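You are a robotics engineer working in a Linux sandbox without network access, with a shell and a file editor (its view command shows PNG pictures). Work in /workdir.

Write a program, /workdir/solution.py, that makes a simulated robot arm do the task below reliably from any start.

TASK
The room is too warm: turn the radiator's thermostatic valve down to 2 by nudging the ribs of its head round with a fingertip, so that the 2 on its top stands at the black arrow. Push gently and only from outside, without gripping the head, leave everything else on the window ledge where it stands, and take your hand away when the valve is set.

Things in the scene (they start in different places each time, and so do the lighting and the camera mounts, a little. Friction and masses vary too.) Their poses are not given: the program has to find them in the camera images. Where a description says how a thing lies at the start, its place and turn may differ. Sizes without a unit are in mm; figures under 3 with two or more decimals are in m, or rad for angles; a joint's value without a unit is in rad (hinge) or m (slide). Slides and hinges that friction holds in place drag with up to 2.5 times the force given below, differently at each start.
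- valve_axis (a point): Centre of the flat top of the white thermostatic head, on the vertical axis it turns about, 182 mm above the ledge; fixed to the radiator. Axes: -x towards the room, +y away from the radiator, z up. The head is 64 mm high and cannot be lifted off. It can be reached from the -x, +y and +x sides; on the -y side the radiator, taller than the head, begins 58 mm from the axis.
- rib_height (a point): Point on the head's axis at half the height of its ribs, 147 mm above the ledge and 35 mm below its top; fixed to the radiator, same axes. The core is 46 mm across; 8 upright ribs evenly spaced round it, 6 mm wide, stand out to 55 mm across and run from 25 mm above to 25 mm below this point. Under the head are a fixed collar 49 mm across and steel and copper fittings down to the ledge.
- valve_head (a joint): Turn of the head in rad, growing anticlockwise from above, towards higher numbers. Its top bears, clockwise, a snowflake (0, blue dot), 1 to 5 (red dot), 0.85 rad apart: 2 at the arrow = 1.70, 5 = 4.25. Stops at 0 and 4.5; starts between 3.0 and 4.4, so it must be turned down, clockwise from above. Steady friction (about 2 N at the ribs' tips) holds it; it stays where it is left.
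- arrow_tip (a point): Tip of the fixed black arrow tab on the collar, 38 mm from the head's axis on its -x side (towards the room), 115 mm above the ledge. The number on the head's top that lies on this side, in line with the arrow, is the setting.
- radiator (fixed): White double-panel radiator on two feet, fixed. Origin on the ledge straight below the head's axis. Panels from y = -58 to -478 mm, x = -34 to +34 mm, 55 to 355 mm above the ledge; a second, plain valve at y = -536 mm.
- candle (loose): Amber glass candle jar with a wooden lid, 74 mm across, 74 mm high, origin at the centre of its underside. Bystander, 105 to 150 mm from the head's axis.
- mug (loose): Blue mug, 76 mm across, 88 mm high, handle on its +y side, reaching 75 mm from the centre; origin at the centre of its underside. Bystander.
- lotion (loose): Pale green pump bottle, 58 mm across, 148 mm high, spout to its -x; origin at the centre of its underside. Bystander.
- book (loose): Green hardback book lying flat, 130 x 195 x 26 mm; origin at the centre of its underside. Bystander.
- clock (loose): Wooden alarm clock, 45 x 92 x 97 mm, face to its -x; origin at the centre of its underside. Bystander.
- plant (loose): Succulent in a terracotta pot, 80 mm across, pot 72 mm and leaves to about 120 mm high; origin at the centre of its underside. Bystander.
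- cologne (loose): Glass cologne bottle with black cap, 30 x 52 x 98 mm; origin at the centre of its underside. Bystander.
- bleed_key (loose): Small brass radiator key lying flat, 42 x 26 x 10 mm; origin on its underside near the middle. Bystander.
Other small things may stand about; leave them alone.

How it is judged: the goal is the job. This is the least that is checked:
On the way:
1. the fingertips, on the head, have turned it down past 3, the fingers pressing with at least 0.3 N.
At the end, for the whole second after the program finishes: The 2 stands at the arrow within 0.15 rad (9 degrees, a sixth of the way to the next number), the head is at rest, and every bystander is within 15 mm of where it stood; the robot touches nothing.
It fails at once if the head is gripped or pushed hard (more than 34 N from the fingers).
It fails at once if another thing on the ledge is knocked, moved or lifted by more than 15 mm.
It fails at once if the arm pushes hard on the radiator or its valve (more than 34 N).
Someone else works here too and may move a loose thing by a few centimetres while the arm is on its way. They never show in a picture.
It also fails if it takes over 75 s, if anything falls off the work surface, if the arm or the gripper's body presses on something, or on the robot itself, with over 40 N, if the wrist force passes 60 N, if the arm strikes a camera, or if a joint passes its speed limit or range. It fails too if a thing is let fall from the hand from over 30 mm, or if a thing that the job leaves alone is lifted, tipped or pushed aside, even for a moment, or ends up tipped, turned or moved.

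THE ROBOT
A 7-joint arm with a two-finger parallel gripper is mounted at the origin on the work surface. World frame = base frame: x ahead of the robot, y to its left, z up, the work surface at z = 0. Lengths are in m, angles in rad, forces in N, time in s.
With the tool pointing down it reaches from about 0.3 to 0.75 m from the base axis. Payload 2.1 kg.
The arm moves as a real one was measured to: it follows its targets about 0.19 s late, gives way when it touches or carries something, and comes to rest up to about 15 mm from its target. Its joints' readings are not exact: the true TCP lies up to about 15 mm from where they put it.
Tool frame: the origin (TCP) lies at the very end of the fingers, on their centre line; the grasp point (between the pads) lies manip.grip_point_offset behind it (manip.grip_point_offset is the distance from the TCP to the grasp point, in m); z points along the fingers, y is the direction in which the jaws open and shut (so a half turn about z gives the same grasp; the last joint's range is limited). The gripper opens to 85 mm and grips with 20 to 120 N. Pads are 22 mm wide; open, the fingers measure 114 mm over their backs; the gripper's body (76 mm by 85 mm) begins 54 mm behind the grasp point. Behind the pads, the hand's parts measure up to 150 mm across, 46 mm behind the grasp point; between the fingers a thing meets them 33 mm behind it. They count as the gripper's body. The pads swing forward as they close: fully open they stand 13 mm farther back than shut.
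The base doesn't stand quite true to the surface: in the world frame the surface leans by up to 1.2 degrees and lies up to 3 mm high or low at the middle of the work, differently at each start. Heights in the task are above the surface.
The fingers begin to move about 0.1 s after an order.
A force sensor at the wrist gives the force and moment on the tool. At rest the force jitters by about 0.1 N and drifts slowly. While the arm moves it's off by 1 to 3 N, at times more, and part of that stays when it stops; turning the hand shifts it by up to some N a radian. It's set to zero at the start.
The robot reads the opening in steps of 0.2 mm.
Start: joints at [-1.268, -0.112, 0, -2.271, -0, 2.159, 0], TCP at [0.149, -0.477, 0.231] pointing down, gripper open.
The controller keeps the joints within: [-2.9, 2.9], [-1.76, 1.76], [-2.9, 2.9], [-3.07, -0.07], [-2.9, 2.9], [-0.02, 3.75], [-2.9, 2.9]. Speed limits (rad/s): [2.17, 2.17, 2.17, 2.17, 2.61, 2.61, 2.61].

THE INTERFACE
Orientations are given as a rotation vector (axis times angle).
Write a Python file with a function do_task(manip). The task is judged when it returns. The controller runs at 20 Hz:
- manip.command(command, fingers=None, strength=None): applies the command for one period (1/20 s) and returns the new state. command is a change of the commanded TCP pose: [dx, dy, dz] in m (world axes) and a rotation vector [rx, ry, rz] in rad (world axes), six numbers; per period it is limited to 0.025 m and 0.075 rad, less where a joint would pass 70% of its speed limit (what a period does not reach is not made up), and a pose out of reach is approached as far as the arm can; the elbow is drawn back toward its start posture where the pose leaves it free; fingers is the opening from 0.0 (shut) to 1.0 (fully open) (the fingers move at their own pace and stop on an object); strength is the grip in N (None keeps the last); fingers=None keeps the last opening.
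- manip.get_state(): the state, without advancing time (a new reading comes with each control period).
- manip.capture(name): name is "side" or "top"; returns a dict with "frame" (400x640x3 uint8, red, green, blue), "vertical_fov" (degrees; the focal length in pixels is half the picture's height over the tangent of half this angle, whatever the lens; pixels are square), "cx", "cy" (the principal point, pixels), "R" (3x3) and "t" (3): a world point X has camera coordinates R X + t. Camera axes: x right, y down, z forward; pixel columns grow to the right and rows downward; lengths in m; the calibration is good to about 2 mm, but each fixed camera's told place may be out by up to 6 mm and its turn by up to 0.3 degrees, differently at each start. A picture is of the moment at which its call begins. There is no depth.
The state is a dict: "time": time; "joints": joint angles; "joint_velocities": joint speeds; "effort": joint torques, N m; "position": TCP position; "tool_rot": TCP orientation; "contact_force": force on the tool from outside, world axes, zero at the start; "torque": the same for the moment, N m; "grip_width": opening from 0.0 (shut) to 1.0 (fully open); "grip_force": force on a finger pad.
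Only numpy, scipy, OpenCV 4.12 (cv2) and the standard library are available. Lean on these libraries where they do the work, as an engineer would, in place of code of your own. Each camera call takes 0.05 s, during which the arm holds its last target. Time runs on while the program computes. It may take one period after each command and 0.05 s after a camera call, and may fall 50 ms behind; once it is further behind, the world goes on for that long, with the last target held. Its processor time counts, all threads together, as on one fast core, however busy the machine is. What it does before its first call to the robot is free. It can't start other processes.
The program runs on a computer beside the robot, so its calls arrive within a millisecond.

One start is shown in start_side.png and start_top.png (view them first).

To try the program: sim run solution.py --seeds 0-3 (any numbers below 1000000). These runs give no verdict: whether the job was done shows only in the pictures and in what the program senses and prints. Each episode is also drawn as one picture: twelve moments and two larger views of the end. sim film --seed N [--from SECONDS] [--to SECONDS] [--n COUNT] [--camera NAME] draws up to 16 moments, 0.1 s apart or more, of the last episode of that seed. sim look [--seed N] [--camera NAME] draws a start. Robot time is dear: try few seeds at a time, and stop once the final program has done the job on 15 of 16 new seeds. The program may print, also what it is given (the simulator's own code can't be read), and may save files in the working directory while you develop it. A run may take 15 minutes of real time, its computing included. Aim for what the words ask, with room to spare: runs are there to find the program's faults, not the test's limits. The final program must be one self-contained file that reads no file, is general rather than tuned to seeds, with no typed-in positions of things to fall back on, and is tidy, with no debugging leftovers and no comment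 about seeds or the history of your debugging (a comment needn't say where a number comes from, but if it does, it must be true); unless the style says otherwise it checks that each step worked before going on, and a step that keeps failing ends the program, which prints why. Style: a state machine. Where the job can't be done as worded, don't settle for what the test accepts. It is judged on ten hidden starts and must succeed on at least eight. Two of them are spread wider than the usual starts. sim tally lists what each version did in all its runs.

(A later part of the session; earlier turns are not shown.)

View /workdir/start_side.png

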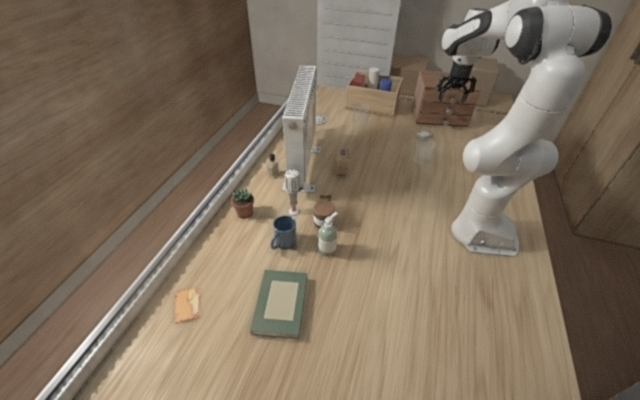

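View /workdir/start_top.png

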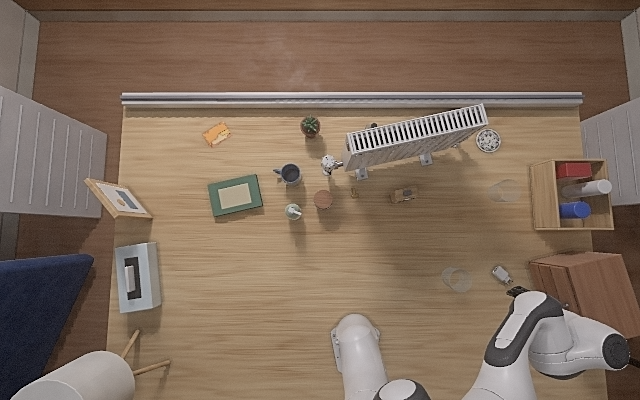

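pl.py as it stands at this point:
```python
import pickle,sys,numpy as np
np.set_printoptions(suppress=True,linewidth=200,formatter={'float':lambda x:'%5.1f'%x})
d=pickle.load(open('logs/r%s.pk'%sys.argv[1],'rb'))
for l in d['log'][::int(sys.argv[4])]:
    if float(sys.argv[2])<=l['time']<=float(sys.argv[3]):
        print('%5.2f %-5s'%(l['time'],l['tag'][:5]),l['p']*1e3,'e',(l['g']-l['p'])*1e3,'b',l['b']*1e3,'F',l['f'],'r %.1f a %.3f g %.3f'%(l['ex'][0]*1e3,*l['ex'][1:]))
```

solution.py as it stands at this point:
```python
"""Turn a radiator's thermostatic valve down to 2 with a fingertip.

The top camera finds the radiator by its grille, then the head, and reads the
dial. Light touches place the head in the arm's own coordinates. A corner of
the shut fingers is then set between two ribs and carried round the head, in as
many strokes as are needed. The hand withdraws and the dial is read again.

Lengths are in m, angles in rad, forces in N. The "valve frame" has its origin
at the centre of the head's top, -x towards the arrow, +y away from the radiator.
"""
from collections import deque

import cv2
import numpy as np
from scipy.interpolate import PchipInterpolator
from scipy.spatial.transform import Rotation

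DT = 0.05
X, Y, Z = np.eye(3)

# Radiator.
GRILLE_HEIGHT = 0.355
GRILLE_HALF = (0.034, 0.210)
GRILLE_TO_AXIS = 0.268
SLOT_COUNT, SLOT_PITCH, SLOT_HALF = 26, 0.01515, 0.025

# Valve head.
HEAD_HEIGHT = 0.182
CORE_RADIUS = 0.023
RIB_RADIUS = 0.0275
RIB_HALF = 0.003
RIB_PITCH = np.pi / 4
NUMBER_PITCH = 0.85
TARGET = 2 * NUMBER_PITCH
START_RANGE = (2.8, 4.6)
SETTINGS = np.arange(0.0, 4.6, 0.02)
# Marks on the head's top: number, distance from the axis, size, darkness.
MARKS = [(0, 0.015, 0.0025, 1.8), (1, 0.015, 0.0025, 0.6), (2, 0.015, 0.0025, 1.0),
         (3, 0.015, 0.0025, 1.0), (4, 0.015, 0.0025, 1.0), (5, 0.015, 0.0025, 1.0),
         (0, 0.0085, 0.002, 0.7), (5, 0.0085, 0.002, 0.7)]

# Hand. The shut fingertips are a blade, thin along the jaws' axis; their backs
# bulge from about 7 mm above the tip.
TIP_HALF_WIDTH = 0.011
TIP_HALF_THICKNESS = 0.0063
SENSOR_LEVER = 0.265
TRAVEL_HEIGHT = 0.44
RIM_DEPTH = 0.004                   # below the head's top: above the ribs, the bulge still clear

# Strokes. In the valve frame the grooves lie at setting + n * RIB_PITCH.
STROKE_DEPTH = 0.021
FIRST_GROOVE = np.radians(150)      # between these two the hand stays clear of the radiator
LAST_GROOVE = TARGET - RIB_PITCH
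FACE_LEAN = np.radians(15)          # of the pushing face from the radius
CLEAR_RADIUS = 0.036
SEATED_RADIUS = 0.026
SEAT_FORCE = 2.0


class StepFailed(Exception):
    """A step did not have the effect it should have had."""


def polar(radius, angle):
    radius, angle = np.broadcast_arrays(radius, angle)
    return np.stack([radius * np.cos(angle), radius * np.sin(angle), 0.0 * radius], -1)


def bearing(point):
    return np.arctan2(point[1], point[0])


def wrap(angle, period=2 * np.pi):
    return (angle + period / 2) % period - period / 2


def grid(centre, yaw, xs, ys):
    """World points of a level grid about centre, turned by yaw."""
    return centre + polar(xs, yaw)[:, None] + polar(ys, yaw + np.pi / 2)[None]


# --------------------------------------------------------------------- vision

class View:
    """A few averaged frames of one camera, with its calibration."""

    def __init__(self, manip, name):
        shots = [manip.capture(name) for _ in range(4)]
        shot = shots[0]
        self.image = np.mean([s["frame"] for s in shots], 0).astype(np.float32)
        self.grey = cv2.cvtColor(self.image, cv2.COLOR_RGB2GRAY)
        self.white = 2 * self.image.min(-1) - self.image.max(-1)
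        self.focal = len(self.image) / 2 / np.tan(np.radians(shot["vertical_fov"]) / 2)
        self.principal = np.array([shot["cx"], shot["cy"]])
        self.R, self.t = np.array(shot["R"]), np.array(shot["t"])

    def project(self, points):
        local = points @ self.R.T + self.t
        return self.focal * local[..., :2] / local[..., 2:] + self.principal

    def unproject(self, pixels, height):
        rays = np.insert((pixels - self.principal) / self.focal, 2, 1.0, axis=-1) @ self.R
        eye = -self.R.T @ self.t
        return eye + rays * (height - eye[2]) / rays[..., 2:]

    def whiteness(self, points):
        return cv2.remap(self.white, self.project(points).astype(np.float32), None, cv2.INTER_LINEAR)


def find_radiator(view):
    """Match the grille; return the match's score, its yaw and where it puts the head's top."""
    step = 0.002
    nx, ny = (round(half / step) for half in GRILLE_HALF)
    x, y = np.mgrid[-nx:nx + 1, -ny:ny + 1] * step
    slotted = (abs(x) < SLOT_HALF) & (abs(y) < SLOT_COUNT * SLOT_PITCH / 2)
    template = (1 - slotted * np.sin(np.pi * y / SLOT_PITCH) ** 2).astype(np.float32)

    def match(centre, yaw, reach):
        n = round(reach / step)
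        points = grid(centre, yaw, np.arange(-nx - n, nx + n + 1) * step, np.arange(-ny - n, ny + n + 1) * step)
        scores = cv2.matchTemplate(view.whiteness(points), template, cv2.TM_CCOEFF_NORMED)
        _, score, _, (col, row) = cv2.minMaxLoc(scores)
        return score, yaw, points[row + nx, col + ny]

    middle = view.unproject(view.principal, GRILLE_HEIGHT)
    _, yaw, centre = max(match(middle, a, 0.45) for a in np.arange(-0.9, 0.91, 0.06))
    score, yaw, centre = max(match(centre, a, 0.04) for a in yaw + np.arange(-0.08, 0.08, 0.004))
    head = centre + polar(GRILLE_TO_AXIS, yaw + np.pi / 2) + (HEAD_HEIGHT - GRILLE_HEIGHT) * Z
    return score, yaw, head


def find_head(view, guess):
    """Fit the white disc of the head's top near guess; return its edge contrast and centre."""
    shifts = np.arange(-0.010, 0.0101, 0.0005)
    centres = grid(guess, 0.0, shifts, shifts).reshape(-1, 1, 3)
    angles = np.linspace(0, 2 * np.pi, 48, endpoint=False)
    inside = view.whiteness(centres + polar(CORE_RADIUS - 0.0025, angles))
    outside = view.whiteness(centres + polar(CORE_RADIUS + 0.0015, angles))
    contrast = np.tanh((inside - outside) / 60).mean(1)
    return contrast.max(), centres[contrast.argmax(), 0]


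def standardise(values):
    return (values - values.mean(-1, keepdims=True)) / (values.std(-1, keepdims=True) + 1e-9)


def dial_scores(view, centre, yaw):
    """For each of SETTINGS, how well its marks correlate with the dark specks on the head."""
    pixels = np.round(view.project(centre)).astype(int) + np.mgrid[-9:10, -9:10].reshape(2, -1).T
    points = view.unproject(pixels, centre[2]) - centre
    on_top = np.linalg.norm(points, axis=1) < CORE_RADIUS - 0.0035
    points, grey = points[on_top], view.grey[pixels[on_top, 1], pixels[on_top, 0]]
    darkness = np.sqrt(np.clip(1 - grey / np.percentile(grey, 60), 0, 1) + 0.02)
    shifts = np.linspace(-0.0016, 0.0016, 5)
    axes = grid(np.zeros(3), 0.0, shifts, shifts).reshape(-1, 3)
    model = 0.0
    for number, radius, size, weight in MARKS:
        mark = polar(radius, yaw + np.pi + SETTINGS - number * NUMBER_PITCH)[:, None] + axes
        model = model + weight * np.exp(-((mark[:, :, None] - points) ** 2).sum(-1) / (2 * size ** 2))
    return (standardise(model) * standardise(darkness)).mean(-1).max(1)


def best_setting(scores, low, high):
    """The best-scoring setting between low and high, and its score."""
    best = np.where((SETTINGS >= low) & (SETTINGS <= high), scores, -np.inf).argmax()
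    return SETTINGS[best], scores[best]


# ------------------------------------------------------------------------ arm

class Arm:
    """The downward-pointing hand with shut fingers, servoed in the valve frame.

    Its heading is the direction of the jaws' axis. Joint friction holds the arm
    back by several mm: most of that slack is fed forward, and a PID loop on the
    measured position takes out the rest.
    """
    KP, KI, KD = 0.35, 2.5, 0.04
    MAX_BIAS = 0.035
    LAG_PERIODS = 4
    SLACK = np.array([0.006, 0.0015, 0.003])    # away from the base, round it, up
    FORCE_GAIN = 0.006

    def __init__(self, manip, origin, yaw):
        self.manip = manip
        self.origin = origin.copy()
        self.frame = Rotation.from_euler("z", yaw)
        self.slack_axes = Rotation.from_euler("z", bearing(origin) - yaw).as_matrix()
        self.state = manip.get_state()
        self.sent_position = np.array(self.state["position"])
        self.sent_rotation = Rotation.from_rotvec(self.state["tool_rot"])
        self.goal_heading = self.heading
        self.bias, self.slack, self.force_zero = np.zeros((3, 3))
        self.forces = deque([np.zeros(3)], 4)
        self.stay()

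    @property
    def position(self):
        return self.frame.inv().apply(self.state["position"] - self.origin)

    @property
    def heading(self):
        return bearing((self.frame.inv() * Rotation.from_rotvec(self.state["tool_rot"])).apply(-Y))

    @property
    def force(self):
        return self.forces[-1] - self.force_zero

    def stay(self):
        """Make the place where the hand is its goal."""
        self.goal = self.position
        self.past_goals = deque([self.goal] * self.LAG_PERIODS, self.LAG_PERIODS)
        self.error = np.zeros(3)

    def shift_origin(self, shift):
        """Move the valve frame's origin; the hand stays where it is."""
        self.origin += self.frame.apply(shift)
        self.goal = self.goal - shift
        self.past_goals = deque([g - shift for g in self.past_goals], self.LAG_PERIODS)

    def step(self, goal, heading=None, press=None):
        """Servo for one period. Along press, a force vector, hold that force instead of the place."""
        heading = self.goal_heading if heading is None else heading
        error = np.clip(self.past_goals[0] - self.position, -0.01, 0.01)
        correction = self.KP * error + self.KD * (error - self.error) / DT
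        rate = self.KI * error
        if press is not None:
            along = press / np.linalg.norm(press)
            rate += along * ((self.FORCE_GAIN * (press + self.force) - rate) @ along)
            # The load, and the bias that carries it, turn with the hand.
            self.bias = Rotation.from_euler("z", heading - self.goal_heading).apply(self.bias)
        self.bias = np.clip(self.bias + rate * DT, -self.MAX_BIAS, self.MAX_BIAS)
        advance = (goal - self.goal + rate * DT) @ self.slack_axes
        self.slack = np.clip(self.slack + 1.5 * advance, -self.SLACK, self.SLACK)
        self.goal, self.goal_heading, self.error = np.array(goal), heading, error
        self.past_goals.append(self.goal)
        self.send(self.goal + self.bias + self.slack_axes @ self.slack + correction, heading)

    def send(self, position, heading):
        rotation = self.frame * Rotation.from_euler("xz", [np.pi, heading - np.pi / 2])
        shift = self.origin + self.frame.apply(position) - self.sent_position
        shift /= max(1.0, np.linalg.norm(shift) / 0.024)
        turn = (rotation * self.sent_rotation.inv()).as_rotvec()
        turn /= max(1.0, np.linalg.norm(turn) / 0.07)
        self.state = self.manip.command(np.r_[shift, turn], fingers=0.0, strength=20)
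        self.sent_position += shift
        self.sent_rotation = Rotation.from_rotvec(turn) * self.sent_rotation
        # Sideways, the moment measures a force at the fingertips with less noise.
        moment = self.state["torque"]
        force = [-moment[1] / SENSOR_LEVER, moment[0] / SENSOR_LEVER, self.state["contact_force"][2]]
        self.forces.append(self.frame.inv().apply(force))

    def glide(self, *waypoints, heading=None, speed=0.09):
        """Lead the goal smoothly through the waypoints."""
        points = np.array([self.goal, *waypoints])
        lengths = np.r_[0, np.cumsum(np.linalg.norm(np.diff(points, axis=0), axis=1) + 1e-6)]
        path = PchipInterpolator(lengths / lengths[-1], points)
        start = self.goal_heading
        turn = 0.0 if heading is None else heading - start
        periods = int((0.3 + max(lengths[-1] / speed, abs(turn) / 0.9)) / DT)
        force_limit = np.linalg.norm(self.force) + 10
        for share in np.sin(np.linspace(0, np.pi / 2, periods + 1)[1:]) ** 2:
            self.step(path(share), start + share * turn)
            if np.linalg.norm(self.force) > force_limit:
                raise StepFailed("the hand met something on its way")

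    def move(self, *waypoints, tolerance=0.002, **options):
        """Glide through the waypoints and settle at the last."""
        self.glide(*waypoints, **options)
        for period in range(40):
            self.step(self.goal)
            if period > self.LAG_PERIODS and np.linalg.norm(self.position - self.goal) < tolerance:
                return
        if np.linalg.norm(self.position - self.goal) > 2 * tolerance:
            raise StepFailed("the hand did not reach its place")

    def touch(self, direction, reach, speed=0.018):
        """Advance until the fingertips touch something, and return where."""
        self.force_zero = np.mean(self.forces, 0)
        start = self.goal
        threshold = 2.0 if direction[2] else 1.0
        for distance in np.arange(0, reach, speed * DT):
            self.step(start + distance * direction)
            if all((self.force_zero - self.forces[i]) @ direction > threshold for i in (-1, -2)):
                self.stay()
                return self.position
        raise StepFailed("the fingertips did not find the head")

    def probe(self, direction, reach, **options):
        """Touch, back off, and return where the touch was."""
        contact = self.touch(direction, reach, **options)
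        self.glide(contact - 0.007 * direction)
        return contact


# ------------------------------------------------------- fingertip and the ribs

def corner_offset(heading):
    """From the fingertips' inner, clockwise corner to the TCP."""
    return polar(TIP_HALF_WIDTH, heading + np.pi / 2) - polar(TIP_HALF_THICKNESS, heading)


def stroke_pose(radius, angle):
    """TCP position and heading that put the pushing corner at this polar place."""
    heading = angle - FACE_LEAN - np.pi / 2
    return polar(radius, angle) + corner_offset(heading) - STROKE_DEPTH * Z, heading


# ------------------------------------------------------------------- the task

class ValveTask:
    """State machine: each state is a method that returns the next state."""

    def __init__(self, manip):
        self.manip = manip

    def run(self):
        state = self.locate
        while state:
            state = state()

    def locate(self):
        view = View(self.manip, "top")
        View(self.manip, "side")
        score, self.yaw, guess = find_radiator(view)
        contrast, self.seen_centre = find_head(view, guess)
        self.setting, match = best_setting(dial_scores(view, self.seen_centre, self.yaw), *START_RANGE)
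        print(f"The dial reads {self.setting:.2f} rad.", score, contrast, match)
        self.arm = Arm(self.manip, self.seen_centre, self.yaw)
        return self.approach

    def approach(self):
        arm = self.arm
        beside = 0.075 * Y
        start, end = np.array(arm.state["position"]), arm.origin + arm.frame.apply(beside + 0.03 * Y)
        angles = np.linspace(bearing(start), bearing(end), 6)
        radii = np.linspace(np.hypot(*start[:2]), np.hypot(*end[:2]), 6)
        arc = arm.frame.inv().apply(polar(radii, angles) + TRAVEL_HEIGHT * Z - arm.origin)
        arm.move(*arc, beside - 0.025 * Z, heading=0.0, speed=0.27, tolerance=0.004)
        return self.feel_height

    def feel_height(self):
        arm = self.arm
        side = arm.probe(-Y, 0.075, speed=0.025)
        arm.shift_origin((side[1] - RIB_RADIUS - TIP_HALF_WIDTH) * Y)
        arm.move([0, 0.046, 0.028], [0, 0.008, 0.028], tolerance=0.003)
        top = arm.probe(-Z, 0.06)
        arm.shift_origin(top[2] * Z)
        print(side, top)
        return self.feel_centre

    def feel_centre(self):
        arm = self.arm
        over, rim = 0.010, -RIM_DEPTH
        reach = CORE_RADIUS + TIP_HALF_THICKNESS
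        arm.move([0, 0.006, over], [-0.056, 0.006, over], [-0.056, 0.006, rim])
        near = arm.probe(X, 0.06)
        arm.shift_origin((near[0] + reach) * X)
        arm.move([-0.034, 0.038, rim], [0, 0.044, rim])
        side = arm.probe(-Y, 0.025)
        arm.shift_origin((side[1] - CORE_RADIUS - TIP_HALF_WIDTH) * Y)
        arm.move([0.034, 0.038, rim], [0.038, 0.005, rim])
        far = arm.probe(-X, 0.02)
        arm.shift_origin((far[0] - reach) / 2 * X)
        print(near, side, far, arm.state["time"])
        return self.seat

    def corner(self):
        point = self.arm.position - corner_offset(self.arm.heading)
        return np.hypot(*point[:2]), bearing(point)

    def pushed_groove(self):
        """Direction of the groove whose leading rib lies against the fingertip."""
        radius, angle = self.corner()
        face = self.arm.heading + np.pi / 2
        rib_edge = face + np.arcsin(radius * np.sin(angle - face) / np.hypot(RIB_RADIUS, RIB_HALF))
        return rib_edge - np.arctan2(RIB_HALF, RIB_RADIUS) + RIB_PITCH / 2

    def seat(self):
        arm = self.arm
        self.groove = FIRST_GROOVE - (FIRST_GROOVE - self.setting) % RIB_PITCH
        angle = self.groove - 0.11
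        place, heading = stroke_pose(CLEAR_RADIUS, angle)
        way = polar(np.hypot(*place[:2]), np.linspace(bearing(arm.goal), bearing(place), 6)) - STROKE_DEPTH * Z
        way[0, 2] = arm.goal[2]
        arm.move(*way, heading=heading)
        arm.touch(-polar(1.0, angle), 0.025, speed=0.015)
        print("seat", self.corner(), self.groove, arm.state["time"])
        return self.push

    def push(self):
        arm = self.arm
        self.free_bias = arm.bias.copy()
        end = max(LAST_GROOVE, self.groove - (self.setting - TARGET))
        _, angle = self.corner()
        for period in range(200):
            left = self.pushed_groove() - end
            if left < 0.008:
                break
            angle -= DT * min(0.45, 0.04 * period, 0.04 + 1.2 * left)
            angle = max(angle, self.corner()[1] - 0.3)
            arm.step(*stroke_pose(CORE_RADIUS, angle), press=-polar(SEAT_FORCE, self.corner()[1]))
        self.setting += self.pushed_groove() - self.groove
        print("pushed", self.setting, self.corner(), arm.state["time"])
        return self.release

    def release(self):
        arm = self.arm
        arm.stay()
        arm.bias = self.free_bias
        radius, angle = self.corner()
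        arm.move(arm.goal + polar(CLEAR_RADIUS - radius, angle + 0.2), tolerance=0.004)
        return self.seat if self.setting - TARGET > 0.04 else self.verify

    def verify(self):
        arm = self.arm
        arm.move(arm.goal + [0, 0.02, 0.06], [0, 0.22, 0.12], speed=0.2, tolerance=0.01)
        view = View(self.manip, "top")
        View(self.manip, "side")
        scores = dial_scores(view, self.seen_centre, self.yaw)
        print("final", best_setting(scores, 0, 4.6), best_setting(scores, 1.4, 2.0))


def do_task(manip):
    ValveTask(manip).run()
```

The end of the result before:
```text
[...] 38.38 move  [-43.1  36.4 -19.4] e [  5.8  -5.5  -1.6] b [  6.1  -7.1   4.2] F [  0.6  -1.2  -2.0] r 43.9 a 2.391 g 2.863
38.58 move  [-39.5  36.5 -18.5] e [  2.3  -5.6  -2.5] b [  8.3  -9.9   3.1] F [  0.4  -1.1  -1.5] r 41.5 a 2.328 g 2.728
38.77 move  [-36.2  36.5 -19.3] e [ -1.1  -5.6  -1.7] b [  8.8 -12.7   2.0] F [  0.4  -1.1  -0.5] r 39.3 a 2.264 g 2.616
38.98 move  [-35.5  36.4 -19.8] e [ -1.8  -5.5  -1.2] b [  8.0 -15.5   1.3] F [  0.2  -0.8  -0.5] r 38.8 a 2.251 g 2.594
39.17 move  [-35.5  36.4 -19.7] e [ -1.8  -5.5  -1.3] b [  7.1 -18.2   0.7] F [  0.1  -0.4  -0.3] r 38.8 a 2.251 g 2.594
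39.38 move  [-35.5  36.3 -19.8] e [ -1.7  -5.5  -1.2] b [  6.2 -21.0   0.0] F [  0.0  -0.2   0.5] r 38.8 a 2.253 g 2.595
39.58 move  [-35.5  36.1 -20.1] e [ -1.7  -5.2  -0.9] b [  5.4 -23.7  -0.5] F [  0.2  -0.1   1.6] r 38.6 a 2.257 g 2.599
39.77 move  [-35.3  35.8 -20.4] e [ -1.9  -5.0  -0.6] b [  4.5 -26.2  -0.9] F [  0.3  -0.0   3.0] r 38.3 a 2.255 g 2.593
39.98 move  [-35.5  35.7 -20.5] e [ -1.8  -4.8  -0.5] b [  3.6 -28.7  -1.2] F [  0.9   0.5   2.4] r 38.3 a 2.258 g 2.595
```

```bash
cd /workdir; cat > w.py <<'E'
import pickle,numpy as np
from scipy.spatial.transform import Rotation as Rot
np.set_printoptions(precision=1,suppress=True)
for k,ts in(('11705482',[24.38,27.2,27.8,39.2,39.9]),('13857860',[25.25]),('10482458',[23.34])):
    d=pickle.load(open(f'logs/r{k}.pk','rb'));R=Rot.from_euler('z',-d['yaw']);L=d['log']
    at=lambda t:min(L,key=lambda l:abs(l['time']-t));z=at(7.5)
    for t in ts:
        l=at(t);F=R.apply(l['contact_force']-z['contact_force']);T=R.apply(l['torque']-z['torque'])
        s=l['p']+[0,0,.265];p=s+np.cross(F,T)/(F@F)
        ax=1 if abs(F[1])>abs(F[2]) else 2;tgt=[0,-.058,.173][ax]
        print(k,t,'h',round(np.degrees(l['h'])),'tcp',l['p']*1e3,'F',F,'line of action meets radiator at',(p+F*(tgt-p[ax])/F[ax])*1e3)
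E
python3 w.py; sim film --seed 0 --from 0 --to 5 --n 6 --camera side
```

```text
11705482 24.38 h 8 tcp [ 46.6  20.9 -10.8] F [-0.2 -1.7  7.9] line of action meets radiator at [ 28.7 -58.3 173. ]
11705482 27.2 h 37 tcp [-39.5  30.3 -19.4] F [-3.5 11.3  2.6] line of action meets radiator at [-22. -58. 158.]
11705482 27.8 h 38 tcp [-38.3  30.2 -20. ] F [-4.5 15.7  3.7] line of action meets radiator at [-20.2 -58.  157.1]
11705482 39.2 h 31 tcp [-35.5  36.4 -19.8] F [-3.4 11.2  2.4] line of action meets radiator at [-25.  -58.  161.3]
11705482 39.9 h 31 tcp [-35.4  35.7 -20.5] F [-1.3 15.6  5.2] line of action meets radiator at [-28.  -58.  158.2]
13857860 25.25 h 0 tcp [ 47.7  10.4 -10.5] F [ 0.2 -1.8  5.6] line of action meets radiator at [  4.7 -63.8 173. ]
10482458 23.34 h 2 tcp [ 46.6  11.7 -10.9] F [ 0.2 -3.1 11.1] line of action meets radiator at [ 24.8 -74.5 173. ]
picture: /workdir/pics/part_1_0.png
```

```bash
cd /workdir; python3 - <<'E'
s=open('solution.py').read()
s=s.replace('''        return bearing((self.frame.inv() * Rotation.from_rotvec(self.state["tool_rot"])).apply(-Y))
''','''        return bearing((self.frame.inv() * Rotation.from_rotvec(self.state["tool_rot"])).apply(Y))
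''').replace("[np.pi, heading - np.pi / 2]","[np.pi, heading + np.pi / 2]")
s=s.replace('''        force_limit = np.linalg.norm(self.force) + 10
''','').replace('''np.linalg.norm(self.force) > force_limit''','''np.linalg.norm(self.state["contact_force"]) > 14''')
open('solution.py','w').write(s)
E
cat solution.py devtail.py > dev.py; sim run dev.py --seeds 0-2; python3 pl.py 11705482 23 42 3
```

```text
seed 0: ran (44.95 s, 0.9 s of it while the program computed)
  peaks (forces smoothed over 0.04 s; joint_speed as a share of its limit): {'wrist_N': 6.61, 'joint_speed': 0.46}
  printed:
    The dial reads 4.16 rad. 0.7035199403762817 0.7810375 0.7783716170346415
    [-0.0006  0.0292 -0.0254] [0.0001 0.0084 0.0051]
    [-0.0305  0.0064 -0.0041] [-0.0003  0.0333 -0.0042] [ 0.0287  0.0053 -0.0053] 23.675
    seat (0.025163927409118665, 2.4832403046644727) 2.5892036732051036 27.325
    pushed 2.492447939940042 (0.025098684559352286, 0.6599399399543824) 32.575
    seat (0.025506767453272534, 2.388088046218828) 2.492447939940042 36.975
    pushed 1.707845129198484 (0.02497802022496275, 1.4456207790309974) 40.625
    final (1.74, 0.5717114183441557) (1.74, 0.5717114183441557)
    log 11705482
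seed 1: stopped at 6.62 s: the program stopped with an error, or used up its computing time (6.62 s, 1.12 s of it while the program computed)
  peaks (forces smoothed over 0.04 s; joint_speed as a share of its limit): {'wrist_N': 24.58, 'joint_speed': 0.7}
  printed:
    Traceback (most recent call last):
      File "/workdir/dev.py", line 448, in do_task
        t.run()
        ~~~~~^^
      File "/workdir/dev.py", line 319, in run
        state = state()
      File "/workdir/dev.py", line 338, in approach
        arm.move(*arc, beside - 0.025 * Z, heading=0.0, speed=0.27, tolerance=0.004)
        ~~~~~~~~^^^^^^^^^^^^^^^^^^^^^^^^^^^^^^^^^^^^^^^^^^^^^^^^^^^^^^^^^^^^^^^^^^^^
      File "/workdir/dev.py", line 268, in move
        self.glide(*waypoints, **options)
        ~~~~~~~~~~^^^^^^^^^^^^^^^^^^^^^^^
      File "/workdir/dev.py", line 264, in glide
        raise StepFailed("the hand met something on its way")
    program.StepFailed: the hand met something on its way
    The dial reads 3.42 rad. 0.6982614994049072 0.34377697 0.6821189685845876
    log 13857860
seed 2: ran (43.1 s, 0.9 s of it while the program computed)
  peaks (forces smoothed over 0.04 s; joint_speed as a share of its limit): {'wrist_N': 5.81, 'joint_speed': 0.47}
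  printed:
    The dial reads 3.82 rad. 0.7437042593955994 0.7953084 0.558305675283278
    [ 0.001   0.0285 -0.0249] [0.0023 0.0084 0.0033]
    [-0.0344  0.0055 -0.0039] [-0.0024  0.0352 -0.0043] [ 0.0289  0.0056 -0.0044] 22.7417
    seat (0.025028939142587633, 2.1342531191185468) 2.2492036732051037 26.2417
    pushed 2.486477445046717 (0.02486332144520334, 0.6551626146870694) 30.8417
    seat (0.02546096710392545, 2.378266953667485) 2.486477445046717 35.3417
    pushed 1.70574793229263 (0.02496715913618344, 1.442315205558613) 38.7917
    final (1.72, 0.711007672710338) (1.72, 0.711007672710338)
    log 10482458
seed 0 drawn, picture: /workdir/pics/film_27_0.png
seed 1 drawn, picture: /workdir/pics/film_27_1.png
seed 2 drawn, picture: /workdir/pics/film_27_2.png
3 run
23.07 touch [ 33.7   5.3  -6.4] e [ -6.5  -0.3   2.4] b [ -1.0   3.0   3.6] F [  0.5  -0.0   1.0] r 40.4 a -0.142 g nan
23.23 touch [ 29.7   5.2  -5.5] e [ -5.2  -0.2   1.5] b [ -2.4   2.9   4.3] F [  0.0   0.0   0.3] r 36.4 a -0.160 g nan
23.38 glide [ 28.7   5.3  -5.2] e [  0.4  -0.0  -0.1] b [ -3.0   2.9   4.7] F [  4.8   0.2  -2.8] r 35.5 a -0.162 g nan
23.52 glide [ 28.8   5.3  -5.2] e [  4.2  -0.0  -0.1] b [ -3.0   2.9   4.7] F [  4.0  -0.0  -2.1] r 35.6 a -0.161 g nan
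23.68 glide [ 29.5   5.4  -4.6] e [  6.2  -0.2  -0.7] b [ -2.5   2.8   4.6] F [ -0.1  -0.0  -0.1] r 36.3 a -0.155 g nan
23.82 glide [ 34.6   6.2  -1.7] e [  4.7  -0.9  -3.6] b [ -1.2   2.7   4.0] F [ -0.0   0.0   0.6] r 41.2 a -0.116 g nan
23.98 glide [ 39.5   6.4  -2.2] e [  7.5   0.0  -3.1] b [ -1.1   2.3   2.6] F [ -0.1  -0.0   0.1] r 46.1 a -0.099 g nan
24.12 glide [ 44.6   6.2  -5.7] e [  2.1   5.1  -3.0] b [ -0.8   2.0   1.8] F [ -0.1  -0.2   0.0] r 51.5 a -0.090 g nan
24.27 glide [ 48.2  10.6 -10.0] e [ -6.7  13.6  -9.6] b [ -0.4   2.2   2.3] F [  0.4  -0.3   1.1] r 55.3 a 0.002 g nan
24.43 glide [ 43.5  22.5 -17.3] e [-11.8  14.2  -3.7] b [ -1.1   2.6   2.3] F [  0.5  -0.1   1.1] r 52.7 a 0.239 g nan
24.57 glide [ 33.0  37.6 -25.9] e [-16.9   7.6   4.9] b [ -1.5   2.9   2.2] F [  0.4  -0.0   0.1] r 50.2 a 0.596 g nan
24.73 glide [ 20.2  49.7 -29.2] e [-21.4  -1.3   8.2] b [ -2.4   2.2   4.7] F [  0.4   0.2  -0.4] r 50.5 a 0.948 g nan
24.88 glide [  4.4  53.2 -22.9] e [-21.4  -8.3   1.9] b [ -4.2   0.4   7.2] F [  0.3   0.2   0.4] r 47.6 a 1.265 g nan
25.02 glide [-12.9  48.5 -16.6] e [-15.5  -9.1  -4.4] b [ -6.2  -1.3   7.0] F [  0.3   0.0  -0.1] r 41.5 a 1.628 g 1.685
25.18 glide [-29.0  41.2 -17.3] e [ -6.7  -8.6  -3.7] b [ -7.2  -2.4   5.2] F [  0.1   0.0   0.5] r 39.3 a 2.048 g 2.309
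25.32 glide [-39.8  32.9 -21.2] e [  0.4  -4.8   0.2] b [ -6.5  -2.9   4.3] F [  0.1   0.1   0.3] r 39.3 a 2.379 g 2.760
25.48 move  [-44.5  26.0 -23.2] e [  4.5   1.1   2.2] b [ -4.8  -2.7   4.7] F [  0.2  -0.1  -0.2] r 39.0 a 2.581 g 3.042
25.62 move  [-44.8  24.2 -22.1] e [  4.8   2.9   1.1] b [ -2.8  -1.8   5.5] F [  0.4   0.0   0.4] r 38.3 a 2.622 g 3.087
25.77 move  [-44.5  24.3 -21.6] e [  4.4   2.9   0.6] b [ -1.1  -0.7   5.8] F [  0.3   0.0   0.6] r 38.0 a 2.615 g 3.069
25.93 move  [-43.2  24.7 -20.4] e [  3.2   2.4  -0.6] b [  0.5   0.4   5.9] F [  0.3   0.0   0.1] r 37.2 a 2.588 g 3.015
26.07 move  [-40.8  26.2 -18.0] e [  0.8   0.9  -3.0] b [  1.4   1.1   5.4] F [  0.4   0.1   0.7] r 36.1 a 2.516 g 2.899
26.23 move  [-40.4  27.3 -17.6] e [  0.4  -0.2  -3.4] b [  1.5   1.3   4.1] F [  0.2   0.0   0.3] r 36.4 a 2.485 g 2.860
26.38 move  [-40.7  27.4 -19.8] e [  0.6  -0.3  -1.2] b [  1.7   1.2   3.1] F [  0.3   0.0   0.3] r 36.7 a 2.486 g 2.865
26.52 touch [-40.4  27.5 -22.1] e [  1.6  -1.2   1.1] b [  1.9   1.0   2.9] F [  0.0   0.1  -0.3] r 36.5 a 2.482 g 2.857
26.68 touch [-39.0  25.9 -22.1] e [  2.0  -1.0   1.1] b [  2.0   1.0   3.4] F [  0.0   0.1  -0.2] r 34.4 a 2.494 g 2.852
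26.82 touch [-36.5  23.2 -20.9] e [  1.2   0.2  -0.1] b [  2.0   1.3   3.7] F [  0.1  -0.1   0.0] r 30.8 a 2.513 g 2.833
26.98 touch [-34.6  22.1 -20.4] e [  1.0  -0.1  -0.6] b [  1.7   1.9   3.5] F [  0.0   0.0   0.1] r 28.6 a 2.504 g 2.799
27.12 touch [-33.2  21.4 -20.7] e [  1.4  -0.8  -0.3] b [  1.5   2.3   3.3] F [ -0.0   0.0  -0.4] r 27.1 a 2.495 g 2.772
27.27 touch [-31.6  20.3 -21.2] e [  1.6  -1.0   0.2] b [  1.4   2.5   3.3] F [ -2.1   1.6   0.6] r 25.1 a 2.492 g 2.749
27.43 push  [-31.3  20.6 -21.5] e [  1.5  -1.5   0.5] b [  1.5   2.4   3.3] F [ -2.5   1.2   0.8] r 25.1 a 2.475 g 2.733
27.57 push  [-31.3  20.6 -21.5] e [  1.8  -1.0   0.5] b [  1.1   2.7   3.4] F [ -2.7   0.8   1.1] r 25.1 a 2.472 g 2.731
27.73 push  [-31.2  20.7 -21.5] e [  2.4  -0.1   0.5] b [  0.6   3.0   3.6] F [ -2.7   0.5   0.5] r 25.1 a 2.468 g 2.727
27.88 push  [-30.7  21.5 -21.4] e [  3.1   0.7   0.4] b [  0.8   3.1   3.8] F [ -1.5   0.3  -0.0] r 25.1 a 2.442 g 2.702
28.02 push  [-29.0  23.2 -21.2] e [  3.0   0.8   0.2] b [  1.5   2.8   3.9] F [ -2.0   0.4   0.3] r 24.9 a 2.366 g 2.628
28.18 push  [-27.2  25.2 -21.1] e [  2.8   0.4   0.1] b [  1.9   2.6   3.9] F [ -1.9   0.6  -0.5] r 24.9 a 2.287 g 2.550
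28.32 push  [-26.7  26.2 -21.1] e [  4.2   1.0   0.1] b [  2.1   2.7   4.0] F [ -4.1  -0.1   1.3] r 25.1 a 2.279 g 2.538
28.48 push  [-26.4  27.3 -21.0] e [  5.7   1.5   0.0] b [  2.5   3.5   4.0] F [ -4.7  -0.5   0.4] r 25.4 a 2.274 g 2.531
28.62 push  [-24.8  28.9 -21.0] e [  6.1   1.2  -0.0] b [  3.3   4.4   4.0] F [ -4.7  -0.6   0.3] r 25.5 a 2.218 g 2.475
28.77 push  [-22.3  30.8 -21.0] e [  5.6   0.4  -0.0] b [  4.4   5.0   4.0] F [ -4.8  -0.7   0.9] r 25.5 a 2.128 g 2.387
28.93 push  [-19.6  32.5 -21.0] e [  5.1  -0.2  -0.0] b [  5.6   5.0   4.0] F [ -5.0  -0.6   1.0] r 25.5 a 2.038 g 2.298
29.07 push  [-16.9  33.9 -20.9] e [  4.6  -0.7  -0.1] b [  6.7   4.7   4.0] F [ -5.1  -0.4   0.9] r 25.5 a 1.949 g 2.211
29.23 push  [-14.0  35.2 -20.9] e [  3.9  -1.2  -0.1] b [  7.6   4.0   3.9] F [ -5.2   0.0   0.7] r 25.5 a 1.857 g 2.122
29.38 push  [-10.9  36.2 -20.9] e [  3.2  -1.6  -0.1] b [  8.3   3.0   3.9] F [ -5.2   0.4   0.9] r 25.5 a 1.763 g 2.030
29.52 push  [ -7.9  36.9 -20.9] e [  2.5  -1.9  -0.1] b [  8.7   2.0   3.9] F [ -5.2   1.1   0.3] r 25.5 a 1.674 g 1.943
29.68 push  [ -5.0  37.3 -20.8] e [  2.0  -2.0  -0.2] b [  8.7   1.1   3.8] F [ -5.0   1.6   0.5] r 25.5 a 1.591 g 1.861
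29.82 push  [ -2.2  37.5 -20.8] e [  1.6  -2.1  -0.2] b [  8.6   0.3   3.7] F [ -4.9   2.2   1.1] r 25.4 a 1.513 g 1.783
29.98 push  [  0.5  37.5 -20.8] e [  1.3  -2.2  -0.2] b [  8.3  -0.3   3.7] F [ -4.8   2.6   0.4] r 25.4 a 1.437 g 1.708
30.12 push  [  3.2  37.4 -20.8] e [  1.0  -2.2  -0.2] b [  7.9  -0.9   3.6] F [ -4.6   2.8   1.6] r 25.4 a 1.366 g 1.637
30.27 push  [  5.7  37.1 -20.8] e [  0.9  -2.3  -0.2] b [  7.4  -1.6   3.5] F [ -4.4   2.9   0.7] r 25.4 a 1.299 g 1.570
30.43 push  [  8.1  36.7 -20.8] e [  0.8  -2.4  -0.2] b [  6.9  -2.3   3.5] F [ -4.2   3.1   0.6] r 25.4 a 1.234 g 1.505
30.57 push  [ 10.4  36.0 -20.8] e [  0.7  -2.4  -0.2] b [  6.3  -3.0   3.4] F [ -4.0   3.4   0.8] r 25.4 a 1.171 g 1.441
30.73 push  [ 12.7  35.3 -20.8] e [  0.7  -2.5  -0.2] b [  5.6  -3.7   3.3] F [ -3.9   3.6   0.9] r 25.4 a 1.108 g 1.378
30.88 push  [ 15.0  34.4 -20.8] e [  0.6  -2.6  -0.2] b [  5.0  -4.3   3.2] F [ -3.6   3.8   1.3] r 25.3 a 1.045 g 1.314
31.02 push  [ 17.1  33.3 -20.8] e [  0.5  -2.7  -0.2] b [  4.3  -5.0   3.1] F [ -3.3   4.0   0.5] r 25.3 a 0.982 g 1.251
31.18 push  [ 19.2  32.2 -20.8] e [  0.3  -2.6  -0.2] b [  3.6  -5.5   3.1] F [ -3.1   4.2   0.9] r 25.3 a 0.918 g 1.187
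31.32 push  [ 21.2  30.9 -20.8] e [ -0.1  -2.4  -0.2] b [  2.9  -5.9   3.0] F [ -2.9   4.4   1.1] r 25.3 a 0.857 g 1.125
31.48 push  [ 22.7  29.7 -20.8] e [ -0.5  -2.1  -0.2] b [  2.2  -6.4   2.9] F [ -2.5   4.4   1.4] r 25.2 a 0.806 g 1.073
31.62 push  [ 23.8  28.8 -20.8] e [ -0.8  -2.0  -0.2] b [  1.6  -6.7   2.8] F [ -2.3   4.5   1.5] r 25.2 a 0.771 g 1.037
31.77 push  [ 24.6  28.3 -20.8] e [ -0.8  -2.0  -0.2] b [  1.0  -7.0   2.8] F [ -2.1   4.6   1.0] r 25.2 a 0.751 g 1.016
31.93 push  [ 25.1  27.9 -20.8] e [ -0.7  -2.2  -0.2] b [  0.7  -7.2   2.7] F [ -1.9   4.6   0.7] r 25.2 a 0.741 g 1.004
32.08 push  [ 25.5  27.6 -20.8] e [ -0.5  -2.4  -0.2] b [  0.4  -7.5   2.6] F [ -1.9   4.6   1.3] r 25.2 a 0.733 g 0.995
32.23 push  [ 25.8  27.3 -20.8] e [ -0.4  -2.6  -0.2] b [  0.3  -7.9   2.6] F [ -1.9   4.7   1.1] r 25.2 a 0.724 g 0.985
32.38 push  [ 26.3  26.8 -20.8] e [ -0.5  -2.6  -0.2] b [  0.2  -8.4   2.5] F [ -1.6   5.0   1.2] r 25.1 a 0.706 g 0.966
32.52 push  [ 27.0  25.9 -20.8] e [ -0.8  -2.1  -0.2] b [  0.4  -8.7   2.5] F [ -1.5   5.0   1.0] r 25.1 a 0.673 g 0.934
32.67 glide [ 27.8  25.2 -20.8] e [  0.6   1.6  -0.0] b [  1.4   2.6   3.3] F [ -1.8   4.1   1.0] r 25.2 a 0.640 g 0.903
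32.83 glide [ 30.2  27.7 -21.0] e [  2.0   3.7   0.1] b [  1.1   2.5   3.3] F [ -0.7  -0.1   0.4] r 28.6 a 0.662 g 0.955
32.98 glide [ 33.7  32.1 -21.6] e [  0.7   1.9   0.8] b [  0.3   2.2   3.4] F [ -0.7  -0.1   0.2] r 34.1 a 0.701 g 1.059
33.12 move  [ 36.3  36.0 -22.0] e [ -1.9  -2.0   1.1] b [ -0.2   1.9   3.8] F [ -0.6   0.0  -0.1] r 38.5 a 0.737 g 1.164
33.27 move  [ 36.9  36.6 -21.9] e [ -2.5  -2.7   1.0] b [ -1.1   0.9   4.2] F [ -0.6  -0.1   0.1] r 39.5 a 0.738 g 1.179
33.42 glide [ 36.8  36.0 -21.9] e [ -2.4  -1.5   1.1] b [ -2.0  -0.0   4.6] F [ -0.6  -0.0   0.3] r 39.0 a 0.729 g 1.159
33.58 glide [ 36.7  35.8 -22.0] e [ -3.3   0.6   1.2] b [ -2.9  -0.7   5.0] F [ -0.6  -0.3  -0.1] r 38.7 a 0.726 g 1.151
33.73 glide [ 35.7  39.4 -22.2] e [ -5.9  -0.3   1.2] b [ -3.7  -1.3   5.5] F [ -0.6  -0.1  -0.1] r 40.6 a 0.799 g 1.269
33.88 glide [ 31.8  43.3 -22.3] e [ -8.2  -0.9   1.3] b [ -4.6  -2.7   6.0] F [ -0.5  -0.1   0.5] r 41.1 a 0.909 g 1.408
34.02 glide [ 24.5  44.8 -21.4] e [ -7.5   0.4   0.4] b [ -5.2  -4.1   6.4] F [ -0.5  -0.3   1.1] r 38.5 a 1.045 g 1.511
34.17 glide [ 16.8  46.8 -19.7] e [ -7.5   0.9  -1.3] b [ -5.4  -4.8   6.3] F [ -0.4  -0.3  -0.3] r 37.1 a 1.205 g 1.654
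34.33 glide [  7.8  49.0 -19.3] e [ -6.9  -1.0  -1.7] b [ -5.2  -5.4   5.7] F [ -0.3  -0.2  -1.0] r 36.9 a 1.399 g 1.860
34.48 glide [ -1.4  49.4 -20.3] e [ -6.4  -1.9  -0.7] b [ -4.5  -5.9   5.2] F [ -0.2  -0.1   0.3] r 36.7 a 1.587 g 2.049
34.62 glide [ -9.3  48.2 -21.5] e [ -6.6  -2.3   0.5] b [ -3.7  -6.3   5.1] F [ -0.1  -0.2   0.3] r 36.4 a 1.743 g 2.186
34.77 glide [-17.0  45.8 -21.9] e [ -6.0  -3.3   0.9] b [ -3.2  -6.5   5.4] F [ -0.1  -0.2   0.6] r 36.2 a 1.902 g 2.333
34.92 glide [-23.9  41.1 -21.2] e [ -4.6  -2.0   0.2] b [ -2.9  -6.3   5.7] F [ -0.0  -0.3  -0.3] r 34.9 a 2.074 g 2.482
35.08 glide [-29.9  36.8 -20.3] e [ -2.8  -1.2  -0.7] b [ -2.5  -5.6   5.6] F [  0.0  -0.3  -0.3] r 34.8 a 2.231 g 2.639
35.23 glide [-34.7  34.2 -20.2] e [ -0.7  -1.3  -0.8] b [ -1.9  -4.8   5.3] F [  0.0  -0.2   0.4] r 36.1 a 2.338 g 2.764
35.38 glide [-38.0  31.8 -20.8] e [  1.0  -0.6  -0.2] b [ -1.0  -4.4   5.1] F [  0.1  -0.2  -0.0] r 36.9 a 2.415 g 2.846
35.52 move  [-39.5  30.1 -21.3] e [  2.3   0.8   0.3] b [ -0.1  -4.0   5.1] F [  0.1  -0.3   0.4] r 37.1 a 2.457 g 2.884
35.67 move  [-39.6  30.0 -21.3] e [  2.3   0.9   0.3] b [  0.8  -3.6   5.2] F [  0.2  -0.2  -0.0] r 37.1 a 2.452 g 2.868
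35.83 move  [-39.3  30.0 -21.2] e [  2.1   0.8   0.2] b [  1.7  -3.3   5.3] F [  0.1  -0.2  -0.0] r 37.0 a 2.445 g 2.854
35.98 move  [-39.2  30.1 -21.1] e [  1.9   0.8   0.1] b [  2.4  -3.0   5.4] F [  0.1  -0.2   0.2] r 36.8 a 2.441 g 2.846
36.12 touch [-39.0  30.1 -21.1] e [  1.7   0.7   0.1] b [  3.1  -2.7   5.4] F [  0.0   0.0  -0.0] r 36.7 a 2.437 g 2.838
36.27 touch [-38.6  30.2 -20.8] e [  3.0  -0.8  -0.2] b [  3.8  -2.4   5.4] F [ -0.1   0.0  -0.2] r 36.5 a 2.430 g 2.826
36.42 touch [-36.3  29.4 -18.9] e [  2.4  -1.6  -2.1] b [  4.3  -2.3   5.2] F [ -0.1   0.1  -0.6] r 34.3 a 2.403 g 2.763
36.58 touch [-33.0  27.4 -17.4] e [  0.7  -1.2  -3.6] b [  4.3  -2.3   4.1] F [  0.0   0.0   0.0] r 30.5 a 2.378 g 2.691
36.73 touch [-31.6  25.5 -19.5] e [  0.9  -0.8  -1.5] b [  3.9  -2.1   3.0] F [ -0.1   0.0  -0.5] r 28.2 a 2.394 g 2.683
36.88 touch [-30.5  24.1 -22.1] e [  1.4  -1.0   1.1] b [  3.8  -1.8   2.8] F [  0.0   0.0  -0.4] r 26.4 a 2.403 g 2.673
37.02 push  [-29.6  24.0 -22.4] e [  1.6  -2.3   1.4] b [  3.5  -1.4   3.1] F [ -0.5   0.3  -0.7] r 25.7 a 2.380 g 2.643
37.17 push  [-29.2  23.9 -22.3] e [  1.6  -1.8   1.3] b [  3.5  -1.7   3.0] F [ -2.6   1.2  -0.3] r 25.4 a 2.372 g 2.633
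37.33 push  [-29.1  23.8 -22.2] e [  2.1  -0.9   1.2] b [  3.0  -1.6   3.5] F [ -3.7   1.9  -1.0] r 25.2 a 2.370 g 2.630
37.48 push  [-28.8  24.4 -21.9] e [  2.9  -0.2   0.9] b [  2.3  -1.1   3.9] F [ -1.4   0.6  -1.4] r 25.4 a 2.349 g 2.612
37.62 push  [-26.9  25.8 -20.3] e [  2.6  -0.0  -0.7] b [  2.5  -1.6   4.1] F [ -1.6   0.7  -1.4] r 25.0 a 2.273 g 2.536
37.77 push  [-25.5  27.2 -19.7] e [  3.0   0.2  -1.3] b [  2.5  -2.1   3.7] F [ -2.5   0.8  -0.1] r 25.0 a 2.222 g 2.485
37.92 push  [-24.2  28.6 -19.8] e [  3.7   0.2  -1.2] b [  2.4  -2.0   3.3] F [ -3.5  -0.2   0.7] r 25.2 a 2.179 g 2.441
38.08 push  [-23.8  29.5 -19.9] e [  5.2   0.7  -1.1] b [  2.3  -1.4   2.8] F [ -4.8   0.2   2.3] r 25.4 a 2.178 g 2.437
38.23 push  [-22.6  30.8 -19.9] e [  6.1   0.6  -1.1] b [  2.6  -0.4   2.4] F [ -4.7  -0.1   2.0] r 25.6 a 2.145 g 2.404
38.38 push  [-20.2  32.4 -20.0] e [  5.9   0.0  -1.0] b [  3.4   0.3   2.0] F [ -5.0   0.1   3.1] r 25.6 a 2.065 g 2.325
38.52 push  [-17.4  33.9 -20.0] e [  5.3  -0.6  -1.0] b [  4.2   0.7   1.6] F [ -5.0  -0.0   3.2] r 25.6 a 1.973 g 2.234
38.67 push  [-14.5  35.1 -20.0] e [  4.7  -1.1  -1.0] b [  5.0   0.6   1.3] F [ -5.2   0.4   2.8] r 25.6 a 1.883 g 2.145
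38.83 push  [-11.6  36.1 -20.0] e [  4.1  -1.5  -1.0] b [  5.6   0.3   0.9] F [ -5.3   0.6   3.8] r 25.6 a 1.794 g 2.059
38.98 push  [ -8.6  36.9 -20.0] e [  3.3  -1.9  -1.0] b [  6.1  -0.2   0.5] F [ -5.3   1.1   3.9] r 25.5 a 1.707 g 1.973
39.12 push  [ -5.7  37.4 -20.0] e [  2.1  -2.1  -1.0] b [  6.3  -0.7   0.1] F [ -5.2   1.5   3.7] r 25.5 a 1.619 g 1.886
39.27 push  [ -3.0  37.6 -20.0] e [  0.6  -2.2  -1.0] b [  6.3  -1.1  -0.2] F [ -5.0   1.9   3.8] r 25.5 a 1.538 g 1.807
39.42 push  [ -0.9  37.6 -20.0] e [ -0.6  -2.2  -1.0] b [  6.0  -1.4  -0.6] F [ -4.8   2.2   4.5] r 25.5 a 1.477 g 1.748
39.58 push  [  0.2  37.6 -20.0] e [ -1.3  -2.2  -1.0] b [  5.4  -1.6  -1.0] F [ -4.6   2.5   4.1] r 25.5 a 1.445 g 1.717
39.73 push  [  0.5  37.6 -20.0] e [ -1.4  -2.2  -1.0] b [  4.9  -1.7  -1.3] F [ -4.3   2.4   4.4] r 25.5 a 1.438 g 1.709
39.88 push  [  0.4  37.2 -21.0] e [ -0.9  -1.8  -0.0] b [  4.4  -1.8  -1.6] F [ -2.9   2.2   2.4] r 25.0 a 1.448 g 1.715
40.02 push  [  0.6  37.1 -21.5] e [ -0.8  -1.7   0.5] b [  4.0  -1.8  -1.5] F [ -3.7   2.3   3.2] r 24.9 a 1.444 g 1.709
40.17 push  [  0.6  37.1 -21.4] e [ -0.6  -1.7   0.4] b [  3.7  -1.7  -1.4] F [ -3.0   2.9   2.9] r 24.9 a 1.447 g 1.710
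40.33 push  [  0.7  37.2 -21.4] e [ -0.4  -1.8   0.4] b [  3.5  -1.4  -1.2] F [ -3.3   2.6   2.6] r 24.9 a 1.447 g 1.710
40.48 push  [  0.8  37.2 -21.4] e [ -0.2  -1.8   0.4] b [  3.4  -1.3  -1.0] F [ -3.6   2.4   2.8] r 25.0 a 1.446 g 1.709
40.62 push  [  0.9  37.3 -21.4] e [ -0.1  -1.9   0.4] b [  3.3  -1.4  -0.9] F [ -3.7   2.4   2.6] r 25.0 a 1.446 g 1.708
40.77 glide [  1.2  37.4 -21.3] e [ -0.5   3.2  -0.1] b [  3.7  -1.7   3.1] F [ -3.5   1.2   0.6] r 25.1 a 1.441 g 1.704
40.92 glide [  1.3  37.9 -21.4] e [ -1.0   8.8   0.0] b [  3.5  -1.5   3.1] F [ -3.4  -1.0   0.8] r 25.6 a 1.442 g 1.708
41.08 move  [  2.2  41.1 -21.7] e [ -2.1   7.2   0.3] b [  3.2   0.1   3.1] F [ -0.5  -0.1  -0.4] r 28.9 a 1.424 g 1.718
41.23 move  [  3.8  48.2 -21.5] e [ -3.7   0.1   0.1] b [  2.2   1.6   3.2] F [ -0.3   0.2  -0.1] r 36.1 a 1.410 g 1.756
41.38 glide [  3.4  50.2 -21.6] e [ -3.3  -1.8   1.0] b [  0.8   1.2   3.3] F [ -0.3  -0.2  -0.2] r 38.1 a 1.427 g 1.795
41.52 glide [  3.5  50.2 -21.5] e [ -3.4   0.2  11.8] b [ -0.4   0.5   3.3] F [ -0.5   0.1  -0.7] r 38.1 a 1.425 g 1.793
41.67 glide [  3.7  50.5 -16.6] e [ -3.5   5.8  29.1] b [ -1.8  -0.0   4.3] F [ -0.4  -0.1  -1.7] r 38.4 a 1.423 g 1.793
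41.83 glide [  2.8  54.3   3.0] e [ -2.7  13.6  35.1] b [ -3.0   0.2   7.5] F [ -0.4  -0.3  -1.9] r 42.1 a 1.457 g 1.877
41.98 glide [  2.4  66.0  35.2] e [ -2.3  21.1  26.5] b [ -3.9   1.0  10.4] F [ -0.4  -0.2  -1.0] r 53.6 a 1.489 g 2.060
```

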